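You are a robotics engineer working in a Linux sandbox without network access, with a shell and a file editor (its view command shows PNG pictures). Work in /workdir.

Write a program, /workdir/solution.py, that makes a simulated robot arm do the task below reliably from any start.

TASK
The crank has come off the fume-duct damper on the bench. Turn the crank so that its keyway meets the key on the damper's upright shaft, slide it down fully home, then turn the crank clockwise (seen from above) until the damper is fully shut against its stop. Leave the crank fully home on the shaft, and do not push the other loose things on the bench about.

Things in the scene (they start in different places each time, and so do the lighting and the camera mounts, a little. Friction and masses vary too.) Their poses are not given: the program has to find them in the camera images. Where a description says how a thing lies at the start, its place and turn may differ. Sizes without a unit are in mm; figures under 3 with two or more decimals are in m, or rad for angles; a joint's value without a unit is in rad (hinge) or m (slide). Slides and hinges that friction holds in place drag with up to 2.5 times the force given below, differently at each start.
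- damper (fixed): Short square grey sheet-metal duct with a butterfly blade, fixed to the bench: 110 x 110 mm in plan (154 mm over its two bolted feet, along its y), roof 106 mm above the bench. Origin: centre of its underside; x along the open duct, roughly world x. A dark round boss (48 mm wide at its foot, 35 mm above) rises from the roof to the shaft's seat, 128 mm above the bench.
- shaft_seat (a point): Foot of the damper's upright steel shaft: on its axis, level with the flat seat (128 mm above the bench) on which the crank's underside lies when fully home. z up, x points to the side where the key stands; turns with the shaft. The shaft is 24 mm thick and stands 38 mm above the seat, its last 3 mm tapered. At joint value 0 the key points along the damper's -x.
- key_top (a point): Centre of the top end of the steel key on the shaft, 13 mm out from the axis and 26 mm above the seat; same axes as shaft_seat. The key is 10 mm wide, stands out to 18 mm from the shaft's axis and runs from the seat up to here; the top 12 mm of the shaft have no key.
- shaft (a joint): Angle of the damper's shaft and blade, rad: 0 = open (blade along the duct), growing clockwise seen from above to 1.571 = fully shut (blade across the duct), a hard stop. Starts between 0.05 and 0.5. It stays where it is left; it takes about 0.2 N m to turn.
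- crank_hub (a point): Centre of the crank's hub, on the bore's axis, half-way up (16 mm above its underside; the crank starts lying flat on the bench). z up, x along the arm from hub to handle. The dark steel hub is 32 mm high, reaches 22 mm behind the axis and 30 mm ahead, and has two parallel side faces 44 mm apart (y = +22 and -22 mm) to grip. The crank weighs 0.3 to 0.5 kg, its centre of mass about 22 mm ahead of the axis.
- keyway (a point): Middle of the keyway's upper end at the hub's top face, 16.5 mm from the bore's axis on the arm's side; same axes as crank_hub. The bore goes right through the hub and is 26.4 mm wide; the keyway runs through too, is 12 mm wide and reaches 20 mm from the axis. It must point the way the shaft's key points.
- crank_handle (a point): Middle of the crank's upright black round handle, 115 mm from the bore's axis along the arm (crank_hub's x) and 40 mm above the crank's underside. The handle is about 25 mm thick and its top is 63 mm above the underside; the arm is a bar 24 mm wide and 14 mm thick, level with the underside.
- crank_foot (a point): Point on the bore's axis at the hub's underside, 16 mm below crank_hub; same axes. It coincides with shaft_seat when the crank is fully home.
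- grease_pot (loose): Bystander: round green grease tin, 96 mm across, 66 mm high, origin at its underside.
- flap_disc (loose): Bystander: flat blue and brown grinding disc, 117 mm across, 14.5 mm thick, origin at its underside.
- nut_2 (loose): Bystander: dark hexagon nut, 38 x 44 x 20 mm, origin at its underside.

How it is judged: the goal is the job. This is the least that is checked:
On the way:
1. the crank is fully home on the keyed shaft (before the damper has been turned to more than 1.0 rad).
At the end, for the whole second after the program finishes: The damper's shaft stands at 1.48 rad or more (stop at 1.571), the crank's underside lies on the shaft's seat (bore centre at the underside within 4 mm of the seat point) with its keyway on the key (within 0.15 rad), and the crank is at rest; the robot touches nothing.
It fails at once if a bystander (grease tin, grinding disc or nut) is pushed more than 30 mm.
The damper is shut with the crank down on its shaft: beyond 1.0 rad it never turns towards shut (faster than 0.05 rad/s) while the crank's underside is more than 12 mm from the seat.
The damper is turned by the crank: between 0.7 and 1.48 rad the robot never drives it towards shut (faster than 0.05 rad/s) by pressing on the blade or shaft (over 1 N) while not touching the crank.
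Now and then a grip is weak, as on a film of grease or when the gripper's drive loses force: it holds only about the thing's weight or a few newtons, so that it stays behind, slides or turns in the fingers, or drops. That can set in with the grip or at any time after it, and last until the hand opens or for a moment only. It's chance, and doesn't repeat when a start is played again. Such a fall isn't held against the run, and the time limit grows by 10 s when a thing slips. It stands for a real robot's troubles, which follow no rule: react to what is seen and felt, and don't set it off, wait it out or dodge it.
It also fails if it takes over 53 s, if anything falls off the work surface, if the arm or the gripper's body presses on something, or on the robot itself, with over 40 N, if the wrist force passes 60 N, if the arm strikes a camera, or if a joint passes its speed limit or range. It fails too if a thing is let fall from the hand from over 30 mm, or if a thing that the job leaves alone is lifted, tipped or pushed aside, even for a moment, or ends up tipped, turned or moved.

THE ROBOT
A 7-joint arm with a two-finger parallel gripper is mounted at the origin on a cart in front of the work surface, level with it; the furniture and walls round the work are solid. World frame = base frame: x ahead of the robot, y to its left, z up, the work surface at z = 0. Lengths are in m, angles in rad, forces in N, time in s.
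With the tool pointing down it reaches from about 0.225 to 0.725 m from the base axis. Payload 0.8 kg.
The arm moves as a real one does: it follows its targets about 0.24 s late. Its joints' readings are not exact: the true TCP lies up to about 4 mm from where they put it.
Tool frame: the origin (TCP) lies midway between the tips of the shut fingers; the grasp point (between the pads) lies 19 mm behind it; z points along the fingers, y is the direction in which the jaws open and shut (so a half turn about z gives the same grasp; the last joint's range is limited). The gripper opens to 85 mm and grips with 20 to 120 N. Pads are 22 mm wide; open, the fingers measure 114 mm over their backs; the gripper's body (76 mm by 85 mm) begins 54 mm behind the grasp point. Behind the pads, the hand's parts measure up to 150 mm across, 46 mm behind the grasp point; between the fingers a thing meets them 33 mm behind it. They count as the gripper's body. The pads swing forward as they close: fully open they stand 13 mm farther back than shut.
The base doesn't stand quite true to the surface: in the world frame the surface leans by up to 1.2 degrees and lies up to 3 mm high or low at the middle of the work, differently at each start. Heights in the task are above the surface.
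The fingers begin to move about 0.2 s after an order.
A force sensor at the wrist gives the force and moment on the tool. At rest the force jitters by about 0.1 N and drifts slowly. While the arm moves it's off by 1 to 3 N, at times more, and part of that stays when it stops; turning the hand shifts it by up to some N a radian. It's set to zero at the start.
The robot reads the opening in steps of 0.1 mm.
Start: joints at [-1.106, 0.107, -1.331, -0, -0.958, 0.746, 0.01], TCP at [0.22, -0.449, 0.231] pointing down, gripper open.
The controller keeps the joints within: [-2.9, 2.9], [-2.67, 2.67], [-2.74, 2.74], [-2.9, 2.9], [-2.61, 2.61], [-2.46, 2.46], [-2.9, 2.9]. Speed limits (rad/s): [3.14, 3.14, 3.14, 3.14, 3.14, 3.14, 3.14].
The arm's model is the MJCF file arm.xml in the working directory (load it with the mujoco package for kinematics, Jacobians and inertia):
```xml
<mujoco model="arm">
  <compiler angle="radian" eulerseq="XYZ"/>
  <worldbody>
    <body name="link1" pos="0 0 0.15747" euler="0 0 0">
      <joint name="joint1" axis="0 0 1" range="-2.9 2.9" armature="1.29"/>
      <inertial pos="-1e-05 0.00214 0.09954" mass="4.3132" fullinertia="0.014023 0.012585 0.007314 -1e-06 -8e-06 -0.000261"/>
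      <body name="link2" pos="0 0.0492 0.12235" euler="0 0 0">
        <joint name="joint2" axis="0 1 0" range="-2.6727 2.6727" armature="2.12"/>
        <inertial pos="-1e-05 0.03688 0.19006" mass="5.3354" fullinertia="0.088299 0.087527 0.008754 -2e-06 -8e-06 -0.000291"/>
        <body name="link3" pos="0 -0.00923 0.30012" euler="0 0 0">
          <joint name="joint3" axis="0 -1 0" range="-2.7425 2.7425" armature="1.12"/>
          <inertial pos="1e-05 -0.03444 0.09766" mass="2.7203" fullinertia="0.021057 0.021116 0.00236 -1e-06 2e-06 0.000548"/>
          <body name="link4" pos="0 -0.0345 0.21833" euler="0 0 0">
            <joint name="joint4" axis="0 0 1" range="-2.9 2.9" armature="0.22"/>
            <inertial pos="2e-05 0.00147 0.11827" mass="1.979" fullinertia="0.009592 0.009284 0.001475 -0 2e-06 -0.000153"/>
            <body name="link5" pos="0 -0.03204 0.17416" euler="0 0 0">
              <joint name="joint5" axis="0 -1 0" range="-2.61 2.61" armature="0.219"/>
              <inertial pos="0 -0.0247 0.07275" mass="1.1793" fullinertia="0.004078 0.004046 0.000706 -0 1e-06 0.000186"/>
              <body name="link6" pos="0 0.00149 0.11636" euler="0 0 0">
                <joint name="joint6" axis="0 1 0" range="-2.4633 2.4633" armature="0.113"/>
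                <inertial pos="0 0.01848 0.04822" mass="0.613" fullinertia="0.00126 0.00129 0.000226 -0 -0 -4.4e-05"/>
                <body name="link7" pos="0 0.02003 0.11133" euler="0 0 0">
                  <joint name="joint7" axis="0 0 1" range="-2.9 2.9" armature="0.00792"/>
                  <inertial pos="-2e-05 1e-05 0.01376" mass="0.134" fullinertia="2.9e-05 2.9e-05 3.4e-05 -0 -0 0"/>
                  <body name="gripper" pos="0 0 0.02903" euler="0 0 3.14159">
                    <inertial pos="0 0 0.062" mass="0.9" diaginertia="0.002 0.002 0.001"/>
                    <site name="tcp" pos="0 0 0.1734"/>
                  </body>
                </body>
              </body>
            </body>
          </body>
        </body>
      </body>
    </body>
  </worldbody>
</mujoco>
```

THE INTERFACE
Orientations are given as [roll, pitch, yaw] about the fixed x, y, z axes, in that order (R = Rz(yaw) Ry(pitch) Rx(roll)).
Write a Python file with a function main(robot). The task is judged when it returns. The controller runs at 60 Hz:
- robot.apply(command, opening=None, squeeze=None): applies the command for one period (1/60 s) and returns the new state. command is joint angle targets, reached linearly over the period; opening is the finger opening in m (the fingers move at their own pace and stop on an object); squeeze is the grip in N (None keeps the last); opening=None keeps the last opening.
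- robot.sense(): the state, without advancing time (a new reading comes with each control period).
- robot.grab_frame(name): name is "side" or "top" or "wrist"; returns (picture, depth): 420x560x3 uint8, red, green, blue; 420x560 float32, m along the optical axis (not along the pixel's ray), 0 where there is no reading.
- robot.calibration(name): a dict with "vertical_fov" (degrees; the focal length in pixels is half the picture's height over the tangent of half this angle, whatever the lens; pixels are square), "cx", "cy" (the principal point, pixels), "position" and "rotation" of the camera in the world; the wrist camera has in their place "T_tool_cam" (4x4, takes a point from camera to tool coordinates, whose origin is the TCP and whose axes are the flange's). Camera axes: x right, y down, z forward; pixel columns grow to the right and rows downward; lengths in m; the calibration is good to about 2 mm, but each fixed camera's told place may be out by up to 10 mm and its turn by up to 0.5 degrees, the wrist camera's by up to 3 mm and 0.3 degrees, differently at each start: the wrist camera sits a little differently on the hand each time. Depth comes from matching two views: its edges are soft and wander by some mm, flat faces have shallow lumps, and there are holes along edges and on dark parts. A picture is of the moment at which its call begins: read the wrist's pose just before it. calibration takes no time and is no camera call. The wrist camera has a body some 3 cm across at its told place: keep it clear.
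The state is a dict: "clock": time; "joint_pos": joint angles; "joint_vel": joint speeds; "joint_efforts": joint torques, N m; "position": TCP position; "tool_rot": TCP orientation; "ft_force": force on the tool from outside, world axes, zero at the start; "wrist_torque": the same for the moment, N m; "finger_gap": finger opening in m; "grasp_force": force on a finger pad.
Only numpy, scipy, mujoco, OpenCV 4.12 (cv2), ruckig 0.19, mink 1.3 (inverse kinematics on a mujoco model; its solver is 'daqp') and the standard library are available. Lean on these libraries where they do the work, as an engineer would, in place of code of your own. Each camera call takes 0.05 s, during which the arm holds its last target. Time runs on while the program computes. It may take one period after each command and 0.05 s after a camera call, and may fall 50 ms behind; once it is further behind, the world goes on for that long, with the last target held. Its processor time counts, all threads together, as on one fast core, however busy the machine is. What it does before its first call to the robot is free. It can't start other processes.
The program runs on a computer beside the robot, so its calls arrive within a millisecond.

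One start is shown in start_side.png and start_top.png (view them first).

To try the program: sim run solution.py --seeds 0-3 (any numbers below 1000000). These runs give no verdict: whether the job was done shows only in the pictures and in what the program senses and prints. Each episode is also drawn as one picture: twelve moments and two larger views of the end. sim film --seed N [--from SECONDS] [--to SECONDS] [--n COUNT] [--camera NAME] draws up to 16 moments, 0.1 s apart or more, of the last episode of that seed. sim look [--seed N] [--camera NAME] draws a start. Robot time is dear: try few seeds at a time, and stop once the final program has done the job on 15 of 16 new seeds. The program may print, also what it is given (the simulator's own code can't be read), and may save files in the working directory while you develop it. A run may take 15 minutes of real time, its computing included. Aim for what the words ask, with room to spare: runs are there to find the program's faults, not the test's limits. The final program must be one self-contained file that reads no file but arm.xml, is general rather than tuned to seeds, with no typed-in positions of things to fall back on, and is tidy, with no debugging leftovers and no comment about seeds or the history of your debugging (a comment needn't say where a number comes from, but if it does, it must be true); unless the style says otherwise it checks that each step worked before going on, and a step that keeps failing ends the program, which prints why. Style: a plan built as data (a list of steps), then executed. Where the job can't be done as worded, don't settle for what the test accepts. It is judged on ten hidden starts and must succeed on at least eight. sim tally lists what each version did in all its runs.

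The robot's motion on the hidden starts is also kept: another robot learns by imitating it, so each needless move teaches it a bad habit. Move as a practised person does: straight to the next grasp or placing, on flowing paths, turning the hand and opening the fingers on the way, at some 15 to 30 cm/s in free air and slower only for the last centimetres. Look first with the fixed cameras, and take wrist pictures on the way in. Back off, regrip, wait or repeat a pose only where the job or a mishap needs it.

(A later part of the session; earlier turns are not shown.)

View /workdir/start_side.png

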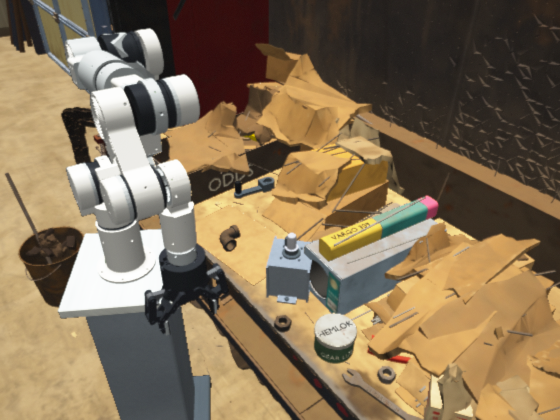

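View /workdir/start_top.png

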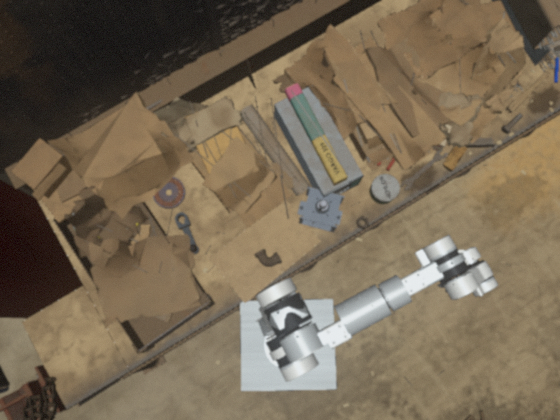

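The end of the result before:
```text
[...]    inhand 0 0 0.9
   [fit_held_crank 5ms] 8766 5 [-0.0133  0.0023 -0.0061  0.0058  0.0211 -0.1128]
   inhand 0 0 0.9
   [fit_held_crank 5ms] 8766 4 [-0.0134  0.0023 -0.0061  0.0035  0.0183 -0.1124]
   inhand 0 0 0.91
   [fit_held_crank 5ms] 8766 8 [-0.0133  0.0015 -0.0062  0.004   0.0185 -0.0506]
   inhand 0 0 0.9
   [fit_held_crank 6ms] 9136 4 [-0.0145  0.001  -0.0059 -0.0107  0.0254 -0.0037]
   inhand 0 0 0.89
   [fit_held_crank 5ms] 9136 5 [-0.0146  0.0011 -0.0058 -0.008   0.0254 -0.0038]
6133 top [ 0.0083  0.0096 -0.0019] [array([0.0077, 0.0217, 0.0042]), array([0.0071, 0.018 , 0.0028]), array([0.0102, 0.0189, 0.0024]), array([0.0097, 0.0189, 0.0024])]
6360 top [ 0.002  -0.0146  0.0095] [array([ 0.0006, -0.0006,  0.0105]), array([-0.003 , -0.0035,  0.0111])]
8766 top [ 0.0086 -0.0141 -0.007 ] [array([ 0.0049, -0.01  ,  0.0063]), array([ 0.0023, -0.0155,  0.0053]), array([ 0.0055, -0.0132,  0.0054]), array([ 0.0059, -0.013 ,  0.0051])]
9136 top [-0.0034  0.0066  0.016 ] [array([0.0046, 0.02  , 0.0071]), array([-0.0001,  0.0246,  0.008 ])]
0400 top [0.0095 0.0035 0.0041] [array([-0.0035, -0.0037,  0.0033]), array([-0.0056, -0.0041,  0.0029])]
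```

```bash
cd /workdir; python - <<'E'
s=open('part3.py').read()
def sub(a,b,new):
    global s
    i=s.index(a); j=s.index(b,i); s=s[:i]+new+s[j:]
sub('    def sight_key','    def feel_grip','''    def sight_shaft(self, picture):
        """Measure damper, shaft and, if it shows, the key; False if the shaft is not in view."""
        guess = on_plane(fit_bench(picture.cloud(5)), self.damper[:2], 0, self.damper[5])
        damper = find_damper(picture, guess, (0.04, 0.04), 0.003, np.radians(np.arange(-16, 17, 4)))
        seat = fit_shaft(picture, offset(guess if damper is None else damper, z=SEAT))
        print('shaft', damper, seat, getattr(fit_shaft, 'support', 0))  #DEV
        if seat is None:
            return False
        roof, support = fit_outline(picture, offset(seat, z=ROOF - SEAT), ROOF_OUTLINE, (0.005, 0.002))
        heading = roof[5] if support > 0.4 else seat[5]
        key = fit_key(picture, seat, heading + np.pi - np.arange(-0.15, SHUT + 0.15, 0.04))
        print('key', heading, support, key, picture.eye - seat[:3])  #DEV
        self.damper = np.r_[offset(seat, z=-SEAT)[:5], heading]
        self.seat = np.r_[seat[:5], self.seat[5] if key is None else key]
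        self.key_seen |= key is not None
        return True

    def sight_crank(self, picture, reach, turns, step=0.003):
        if self.on_shaft:
            crank = find_crank_on_shaft(picture, self.seat)
        else:
            guess = on_plane(fit_bench(picture.cloud(5)), self.crank[:2], 0, self.crank[5])
            crank = find_crank(picture, guess, (reach, reach), step, np.radians(turns), 0.008)
            print('crank', crank, find_crank.score)  #DEV
            crank = None if crank is None else refine_crank(picture, crank)
        if crank is not None:
            self.crank = crank
        return crank is not None

    def sight_held(self, picture):
        """Measure how the crank sits in the fingers, and fail if it cannot be mounted so."""
        hand = self.arm.pose
        crank = fit_held_crank(picture, self.held_crank(hand))
        if crank is not None:
            held = pose_of(np.linalg.inv(matrix(hand)) @ matrix(crank), 0)
            print('held', held)  #DEV
            # A slight pitch is only the depth picture's error, and the pads allow no roll at all.
            pitch = held[4] if abs(held[4]) > 0.06 else 0.0
            top = place(held, np.array([0, 0, HUB_TOP]))
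            self.held = matrix(offset(np.r_[top, 0, pitch, held[5]], z=-HUB_TOP))
            if abs(pitch) < 0.25 and held[2] > -0.02:
                return
        raise StepFailed("askew", "the crank has shifted in the fingers")

''')
s=s.replace("self.on_shaft = False\n\n    # ---- where","self.key_seen = self.on_shaft = False\n\n    # ---- where")
sub('    def view_key','    def reach_crank','''    def pass_damper(self):
        """Set out for the crank by way of the damper, with the camera on the key's side of it."""
        arm, rough = self.arm, self.damper
        arm.opening = OPEN
        eye = offset(rough, x=-0.03, z=SEAT + SHAFT_TOP + 0.05)
        eye[:2] += 0.05 * direction(rough, self.crank)
        heading = wrist_heading(rough) + 0.2 * (reachable(self.crank)[5] - wrist_heading(self.crank))
        arm.move(offset(np.r_[eye[:5], heading], x=CAMERA_BEHIND))
        arm.run(early=RAMP)
        self.head_for_crank()
        arm.wait(0.25)
        if self.sight_shaft(arm.picture()):
            self.top_error[:2] = self.damper[:2] - rough[:2]
            self.crank = self.crank + self.top_error

''')
s=s.replace('''overhead camera does not show both damper and crank")
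''','''overhead camera does not show both damper and crank")
        self.seat = offset(self.damper, z=SEAT, turn=np.pi)
''')
sub('    def carry','    def press_down','''    def beside_shaft(self, side):
        """The hand's pose with the crank high and to one side, where it leaves the shaft in view."""
        crank = offset(self.seat, z=SHAFT_TOP + 0.04)
        crank[:2] += 0.05 * side / np.linalg.norm(side)
        return self.hand_for(crank)

    def carry(self):
        """Lift the crank and bring it next to the shaft, on the key's side."""
        if self.on_shaft:
            return
        arm = self.arm
        side = direction(self.seat, self.crank) + direction(self.seat, offset(self.seat, x=1))
        self.travel(self.beside_shaft(side), LOAD_OUTLINE)
        arm.run(lambda: arm.pose[2] > arm.goal[2] - 0.03)
        self.sight_held(arm.picture())
        arm.run(early=0.25)

    def line_up(self):
        """Close in over the shaft, measuring shaft, key and the crank in the fingers on the way."""
        if self.on_shaft:
            return
        arm = self.arm

        def above(height):
            return self.hand_for(offset(self.seat, z=SHAFT_TOP + height))

        arm.move(above(0.025), speed=0.1, ramp=0.4)
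        arm.wait(0.3)
        picture = arm.picture()
        self.sight_held(picture)
        if not (self.sight_shaft(picture) and self.key_seen):
            raise StepFailed("missed", "the wrist camera does not show the shaft and its key")
        arm.move(above(0.008), speed=0.05, turn_rate=1.0, ramp=0.3)
        arm.run(early=0.15)
        self.sight_held(arm.picture())
        arm.move(above(0.006), speed=0.05, ramp=0.15)
        arm.run(early=0.15)

''')
s=s.replace("0.25 + 4 * (0.05 - past)","0.25 + 4 * (0.1 - past)")
sub('''        arm.move(self.hand_for(offset(self.seat, x=0.07''','WORK_MIDDLE, WORK_REACH =','''        arm.move(self.beside_shaft(direction(self.seat, offset(self.seat, x=1))), speed=0.15, ramp=0.3)
        arm.run(early=0.0)


''')
sub('''        aside = offset(self.damper''','        if crank is None:','''        crank = find_crank_from_above(arm.picture("top"), self.bench)
        if crank is None:
            aside = offset(self.damper, x=-0.15, y=-0.2, z=SEAT + SHAFT_TOP + 0.05)
            self.travel(np.r_[aside[:5], wrist_heading(aside)], HAND_OUTLINE)
            arm.run()
            crank = find_crank_from_above(arm.picture("top"), self.bench)
''')
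s=s.replace("Job.view_key, Job.reach_crank, Job.grip, Job.carry,\n        Job.slide","Job.pass_damper, Job.reach_crank, Job.grip, Job.carry,\n        Job.line_up, Job.slide")
s=s.replace('''    "key unseen": ([], Job.view_key),\n''','').replace("([Job.back_off], Job.carry)","([Job.back_off], Job.line_up)")
s=s.replace('''        self.held = np.linalg.inv(matrix(arm.pose)) @ matrix(self.crank)
''','''        # The jaws centre the hub, and about halve a turn that the wrist's limit has left over.
        held = pose_of(np.linalg.inv(matrix(arm.pose)) @ matrix(offset(self.crank, GRIP_X)), 0)
        self.held = matrix(offset(held * (1, 0, 1, 0, 0, 0.5), -GRIP_X))
''')
open('part3.py','w').write(s)
s=open('part2.py').read()
s=s.replace("turn_rate=1.8","turn_rate=1.6")
s=s.rstrip()+'''


def direction(a, b):
    return (b[:2] - a[:2]) / distance(a, b)


'''
open('part2.py','w').write(s)
E
cat part1.py part2.py part3.py rec.py > dev.py; sim run dev.py --seeds 42,35,38,19,24,33 | grep -v inhand
```

```text
seed 42: ran (16.8 s, 0.12 s of it while the program computed)
  peaks (forces smoothed over 0.04 s; joint_speed as a share of its limit): {'wrist_N': 11.01, 'joint_speed': 0.37}
  printed:
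    TAG 6133
    0.00 survey
    survey [ 0.44   -0.1     0.001   0.0103 -0.0079 -0.1047] [ 0.353   0.3321  0.0047  0.0103 -0.0079  5.9341] 0.51111686
    0.02 pass_damper
    shaft [ 0.443  -0.1003  0.0058  0.0208 -0.0131  0.1047] None 0.6
    1.92 reach_crank
    crank [0.3533 0.3416 0.008  0.009  0.002  5.9341] 0.52415943
       refine [0.3533 0.3416 0.008  0.009  0.002  5.9341] [0.3533 0.3416 0.008  0.009  0.002  5.9341] 0.0
       by arm [0.4519 0.3039 0.0215 0.009  0.002  5.9341] [0.4521 0.3045 0.0215 0.009  0.002  5.9442] 0.9 341
    crank [0.3578 0.3378 0.0078 0.0084 0.0022 5.9442] 0.41108122
       refine [0.3578 0.3378 0.0078 0.0084 0.0022 5.9442] [0.3578 0.3378 0.0078 0.0084 0.0022 5.9442] 0.0
       by arm [0.4517 0.3057 0.0213 0.0084 0.0022 5.9442] [0.4517 0.3058 0.0213 0.0084 0.0022 5.9465] 0.7333333333333333 332
    5.17 grip
    grip 0.042572 86.98492127121426
    5.58 carry
    held [-0.0146 -0.0009 -0.0062  0.0092  0.0342  0.0089]
    8.38 line_up
    held [-0.0146 -0.0009 -0.0062  0.0067  0.0361  0.0055]
    shaft [ 0.4496 -0.095   0.0047  0.0169 -0.0086  0.1047] [ 0.448  -0.0992  0.1308  0.0169 -0.0086  0.1047] 0.825
    key 0.11428282339529061 0.8375 3.197875476985084 [0.0004 0.0316 0.2235]
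    held [-0.0145 -0.0009 -0.0062  0.007   0.036   0.0102]
    9.48 slide_home
    pressed -0.0006194276009193478 -0.0007952802275459359 [-2.262   0.2454  8.9835] [0.0963 0.3702 0.0042]
    11.30 turn
    stop 0.1672541856795351 [-0.9151 -0.0222  1.0656] [ 1.0638 -5.5541 -2.116 ]
    14.15 let_go
    14.43 withdraw
       onshaft [ 0.448  -0.0992  0.1314  0.0169 -0.0086  1.5922] [ 0.4489 -0.0988  0.1301  0.0169 -0.0086  1.6393] 0.6521739130434783
    crank -0.7 mm from the seat, +0.046 rad from the shut heading
    Done: the damper is shut and the crank is home.
seed 35: ran (15.7 s, 0.13 s of it while the program computed)
  peaks (forces smoothed over 0.04 s; joint_speed as a share of its limit): {'wrist_N': 9.16, 'joint_speed': 0.68}
  printed:
    TAG 8837
    0.00 survey
    survey [ 0.425  -0.035   0.0138  0.0131 -0.0031  0.3142] [ 0.3579  0.2667  0.0175  0.0131 -0.0031  0.8727] 0.7771871
    0.02 pass_damper
    shaft [ 0.4316 -0.036   0.0011  0.0146  0.0106  0.3142] [ 0.4346 -0.0366  0.128   0.0146  0.0106  0.3142] 1.0
    key 0.2789035137191004 0.65 2.9544961673088936 [-0.0679 -0.0249  0.2451]
    2.27 reach_crank
    crank [ 0.3638  0.2689  0.0031 -0.0035 -0.001   0.8727] 1.0288432
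       refine [ 0.3638  0.2689  0.0031 -0.0035 -0.001   0.8727] [ 0.3639  0.2705  0.002  -0.0035 -0.001   0.8227] 0.8152173913043478
    crank [ 0.3639  0.2705  0.0025 -0.0023  0.0006  0.8227] 1.0739605
       refine [ 0.3639  0.2705  0.0025 -0.0023  0.0006  0.8227] [ 0.3636  0.2709  0.0013 -0.0023  0.0006  0.8235] 0.8043478260869565
    4.97 grip
    grip 0.04408 79.47678516386077
    5.37 carry
    held [-0.015   0.0027 -0.0056  0.009   0.0156 -0.0949]
    7.67 line_up
    held [-0.0151  0.0028 -0.0056  0.0103  0.0179 -0.0993]
    shaft [ 0.4333 -0.0347  0.0001  0.015   0.0054  0.2789] [ 0.4348 -0.0373  0.1269  0.015   0.0054  0.2789] 0.95
    key 0.2769527895253221 0.8875 2.944545443115115 [0.0157 0.0245 0.2307]
    held [-0.0149  0.0027 -0.0056  0.0103  0.0161 -0.0967]
    8.78 slide_home
    pressed -0.00015661952288274772 -0.0005574775929529652 [-2.5538  0.0589  9.1045] [0.1084 0.2573 0.0007]
    10.62 turn
    stop 0.16640506316636294 [ 0.1714 -0.0357  1.0354] [-2.6265  0.5997 -1.198 ]
    13.05 let_go
    13.33 withdraw
       onshaft [ 0.4348 -0.0373  0.1282  0.015   0.0054  1.7577] [ 0.4358 -0.0348  0.1271  0.015   0.0054  1.8093] 0.6413043478260869
    crank +0.2 mm from the seat, +0.038 rad from the shut heading
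    Done: the damper is shut and the crank is home.
seed 38: ran (15.8 s, 0.13 s of it while the program computed)
  peaks (forces smoothed over 0.04 s; joint_speed as a share of its limit): {'wrist_N': 9.14, 'joint_speed': 0.69}
  printed:
    TAG 4713
    0.00 survey
    survey [ 0.43   -0.13   -0.0038 -0.0106 -0.0191  0.1047] [ 0.4029  0.2717 -0.0086 -0.0106 -0.0191  0.8727] 0.80450743
    0.02 pass_damper
    shaft [ 0.4283 -0.1422  0.0062 -0.0059 -0.0121  0.0349] [ 0.4295 -0.1428  0.1332 -0.0059 -0.0121  0.0349] 0.975
    key 0.014224700262737575 0.575 2.825817353852531 [-0.0587  0.0074  0.2259]
    2.05 reach_crank
    crank [ 0.397   0.2639 -0.0012 -0.0257 -0.0136  0.8727] 0.9654532
       refine [ 0.397   0.2639 -0.0012 -0.0257 -0.0136  0.8727] [ 0.3984  0.2652 -0.0023 -0.0257 -0.0136  0.8706] 0.8804347826086957
    crank [ 0.3984  0.2652 -0.0018 -0.0237 -0.0121  0.8706] 1.0278459
       refine [ 0.3984  0.2652 -0.0018 -0.0237 -0.0121  0.8706] [ 0.398   0.2655 -0.0028 -0.0237 -0.0121  0.8702] 0.8043478260869565
    4.83 grip
    grip 0.042572 86.45004477904877
    5.25 carry
    held [-0.0136  0.0004 -0.0053 -0.0072  0.0175  0.0076]
    7.63 line_up
    held [-0.0136  0.0007 -0.0053  0.0024  0.0182  0.0034]
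    shaft [ 0.431  -0.1435  0.006  -0.0107 -0.0116  0.0142] [ 0.4294 -0.1435  0.1325 -0.0107 -0.0116  0.0142] 0.8
    key 0.01577956592268067 0.75 2.8113722195124735 [0.0134 0.0266 0.2305]
    held [-0.0136  0.0006 -0.0053 -0.001   0.0183  0.003 ]
    8.75 slide_home
    pressed -1.696506578728607e-05 -0.00025023717815791935 [-1.0871  1.0422  9.5911] [ 0.0319  0.0755 -0.0014]
    10.57 turn
    stop 0.17244181187745067 [ 0.6037 -0.0048  1.0814] [-0.8259  4.2177 -1.9748]
    13.15 let_go
    13.43 withdraw
       onshaft [ 0.4294 -0.1435  0.1337 -0.0107 -0.0116  1.5198] [ 0.4313 -0.1409  0.1328 -0.0107 -0.0116  1.5614] 0.6521739130434783
    crank +0.2 mm from the seat, +0.025 rad from the shut heading
    Done: the damper is shut and the crank is home.
seed 19: ran (17.93 s, 0.18 s of it while the program computed)
  peaks (forces smoothed over 0.04 s; joint_speed as a share of its limit): {'wrist_N': 9.77, 'joint_speed': 0.45}
  printed:
    TAG 4852
    0.00 survey
    survey [ 0.445  -0.01   -0.0006  0.0135 -0.0209 -0.3142] [ 0.413   0.2779  0.0026  0.0135 -0.0209  0.3491] 0.8147162
    0.02 pass_damper
    shaft [ 0.4366 -0.0262  0.002   0.015  -0.0142 -0.3142] None 0.65
    2.17 reach_crank
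    crank [ 0.4094  0.2702  0.0029  0.0034 -0.0047  0.3491] 0.82849985
       refine [ 0.4094  0.2702  0.0029  0.0034 -0.0047  0.3491] [ 0.4087  0.2709  0.0016  0.0034 -0.0047  0.3124] 0.6847826086956522
    crank [ 0.4087  0.2709  0.0024  0.0006 -0.0046  0.3124] 1.0226537
       refine [ 0.4087  0.2709  0.0024  0.0006 -0.0046  0.3124] [ 0.4087  0.2695  0.0013  0.0006 -0.0046  0.3075] 0.7934782608695652
    5.62 grip
    grip 0.042688000000000004 85.44710058198689
    6.03 carry
    held [-0.0142 -0.0011 -0.0048  0.0083  0.0199  0.0087]
    9.50 line_up
    held [-0.014  -0.0011 -0.0048  0.0096  0.0172  0.0016]
    shaft [ 0.4375 -0.0233  0.0002  0.011  -0.0076 -0.3142] [ 0.4365 -0.0258  0.1279  0.011  -0.0076 -0.3142] 1.0
    key -0.2789449825655373 0.775 2.7006476710242557 [0.0176 0.0357 0.2631]
    held [-0.014  -0.0011 -0.0049  0.0088  0.0162  0.0089]
    10.68 slide_home
    pressed 7.547825224579752e-05 -0.00019729021957159976 [-1.3291  0.0225  9.7142] [0.0675 0.1357 0.0062]
    12.48 turn
    stop 0.16158600214393148 [-0.5503 -0.4514  1.0588] [ 2.9147 -2.0728 -4.1324]
    15.22 let_go
    15.50 withdraw
       onshaft [ 0.4365 -0.0258  0.129   0.011  -0.0076  1.1997] [ 0.4396 -0.0256  0.1279  0.011  -0.0076  1.2783] 0.6521739130434783
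    crank -0.1 mm from the seat, +0.014 rad from the shut heading
    Done: the damper is shut and the crank is home.
seed 24: ran (17.98 s, 0.17 s of it while the program computed)
  peaks (forces smoothed over 0.04 s; joint_speed as a share of its limit): {'wrist_N': 9.69, 'joint_speed': 0.38}
  printed:
    TAG 6081
    0.00 survey
    survey [ 0.42   -0.09   -0.0138  0.0147 -0.0096  0.1047] [ 0.3508  0.3237 -0.0084  0.0147 -0.0096  6.1087] 0.7890978
    0.02 pass_damper
    shaft [ 0.4272 -0.1013  0.0019  0.0284 -0.0212 -0.0349] None 0.425
    1.88 reach_crank
    crank [ 0.3551  0.3138  0.0052  0.009  -0.0102  6.1087] 0.75001466
       refine [ 0.3551  0.3138  0.0052  0.009  -0.0102  6.1087] [ 0.3562  0.3149  0.004   0.009  -0.0102  6.1057] 0.6304347826086957
    5.17 grip
    grip 0.042572 88.96424455801025
    5.58 carry
    held [-0.0134 -0.0018 -0.0068  0.0084  0.0265  0.0063]
    8.40 line_up
    held [-0.0133 -0.0018 -0.0069  0.0079  0.0278  0.001 ]
    shaft [ 0.4392 -0.1     0.0012  0.0257 -0.0209  0.0349] None 0.7
    8.7 s, line_up: the wrist camera does not show the shaft and its key
    8.72 back_off
    9.67 line_up
    held [-0.0133 -0.0019 -0.0068  0.0041  0.0289  0.0013]
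    shaft [ 0.4392 -0.1001  0.0015  0.0289 -0.0202  0.0349] [ 0.4374 -0.1039  0.1273  0.0289 -0.0202  0.0349] 1.0
    key 0.0002605787430827545 0.875 2.843853232332876 [-0.0145  0.0043  0.2153]
    held [-0.0134 -0.0017 -0.0068  0.0113  0.0303 -0.0005]
    10.82 slide_home
    pressed -0.0006963239782124264 -0.000862725681704618 [-2.5321  0.1507  8.4934] [-0.0454  0.3216 -0.0117]
    12.63 turn
    stop 0.16926827681550627 [-1.5727  0.2536  1.0406] [-2.9629 -4.2368 -0.8078]
    15.28 let_go
    15.57 withdraw
       onshaft [ 0.4374 -0.104   0.1276  0.0289 -0.0202  1.5523] [ 0.4374 -0.1069  0.1262  0.0289 -0.0202  1.5259] 0.5434782608695652
    crank -1.1 mm from the seat, +0.045 rad from the shut heading
    Done: the damper is shut and the crank is home.
seed 33: ran (15.87 s, 0.13 s of it while the program computed)
  peaks (forces smoothed over 0.04 s; joint_speed as a share of its limit): {'wrist_N': 10.98, 'joint_speed': 0.42}
  printed:
    TAG 1789
    0.00 survey
    survey [ 0.43   -0.085   0.0066 -0.0028  0.0038 -0.2094] [ 0.395   0.2617  0.0057 -0.0028  0.0038  2.0944] 0.7204605
    0.02 pass_damper
    shaft [ 0.44   -0.081   0.0032  0.0009  0.0149 -0.1396] None 0.575
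    2.17 reach_crank
    crank [ 0.4054  0.2644  0.0009 -0.0101  0.0144  2.1817] 0.8259231
       refine [ 0.4054  0.2644  0.0009 -0.0101  0.0144  2.1817] [ 0.4068  0.266  -0.0007 -0.0101  0.0144  2.1977] 0.8152173913043478
    crank [ 0.4044  0.2643 -0.     -0.0114  0.0133  2.1977] 0.9428195
       refine [ 0.4044  0.2643 -0.     -0.0114  0.0133  2.1977] [ 0.4058  0.2652 -0.0014 -0.0114  0.0133  2.2069] 0.7608695652173914
    4.83 grip
    grip 0.042688000000000004 84.02218209346756
    5.25 carry
    held [-0.0144  0.0003 -0.0053 -0.0041  0.0213  0.0031]
    7.43 line_up
    held [-0.0143  0.0002 -0.0052 -0.0098  0.0202 -0.0041]
    shaft [ 0.4436 -0.0787  0.0021  0.0008  0.0124 -0.1396] [ 0.4437 -0.0805  0.1286  0.0008  0.0124 -0.1396] 0.875
    key -0.15652622009918882 0.9 2.671066433490604 [0.0057 0.0258 0.2362]
    held [-0.0142  0.0001 -0.0053 -0.0096  0.0213 -0.0019]
    8.75 slide_home
    pressed -0.00046480404114288 -0.0006350205823092148 [-1.8377  0.7005  9.2506] [-0.0782  0.2697 -0.022 ]
    10.58 turn
    stop 0.1678230570093282 [-0.3982  0.7204  1.0767] [-3.6232 -0.2252  2.2173]
    13.22 let_go
    13.50 withdraw
       onshaft [ 0.4437 -0.0805  0.1293  0.0008  0.0124  1.4144] [ 0.4411 -0.0796  0.1279  0.0008  0.0124  1.3711] 0.6956521739130435
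    crank -0.7 mm from the seat, +0.043 rad from the shut heading
    Done: the damper is shut and the crank is home.
seed 19 drawn, picture: /workdir/pics/film_23_19.png
seed 24 drawn, picture: /workdir/pics/film_23_24.png
seed 33 drawn, picture: /workdir/pics/film_23_33.png
seed 35 drawn, picture: /workdir/pics/film_23_35.png
seed 38 drawn, picture: /workdir/pics/film_23_38.png
seed 42 drawn, picture: /workdir/pics/film_23_42.png
6 run
```

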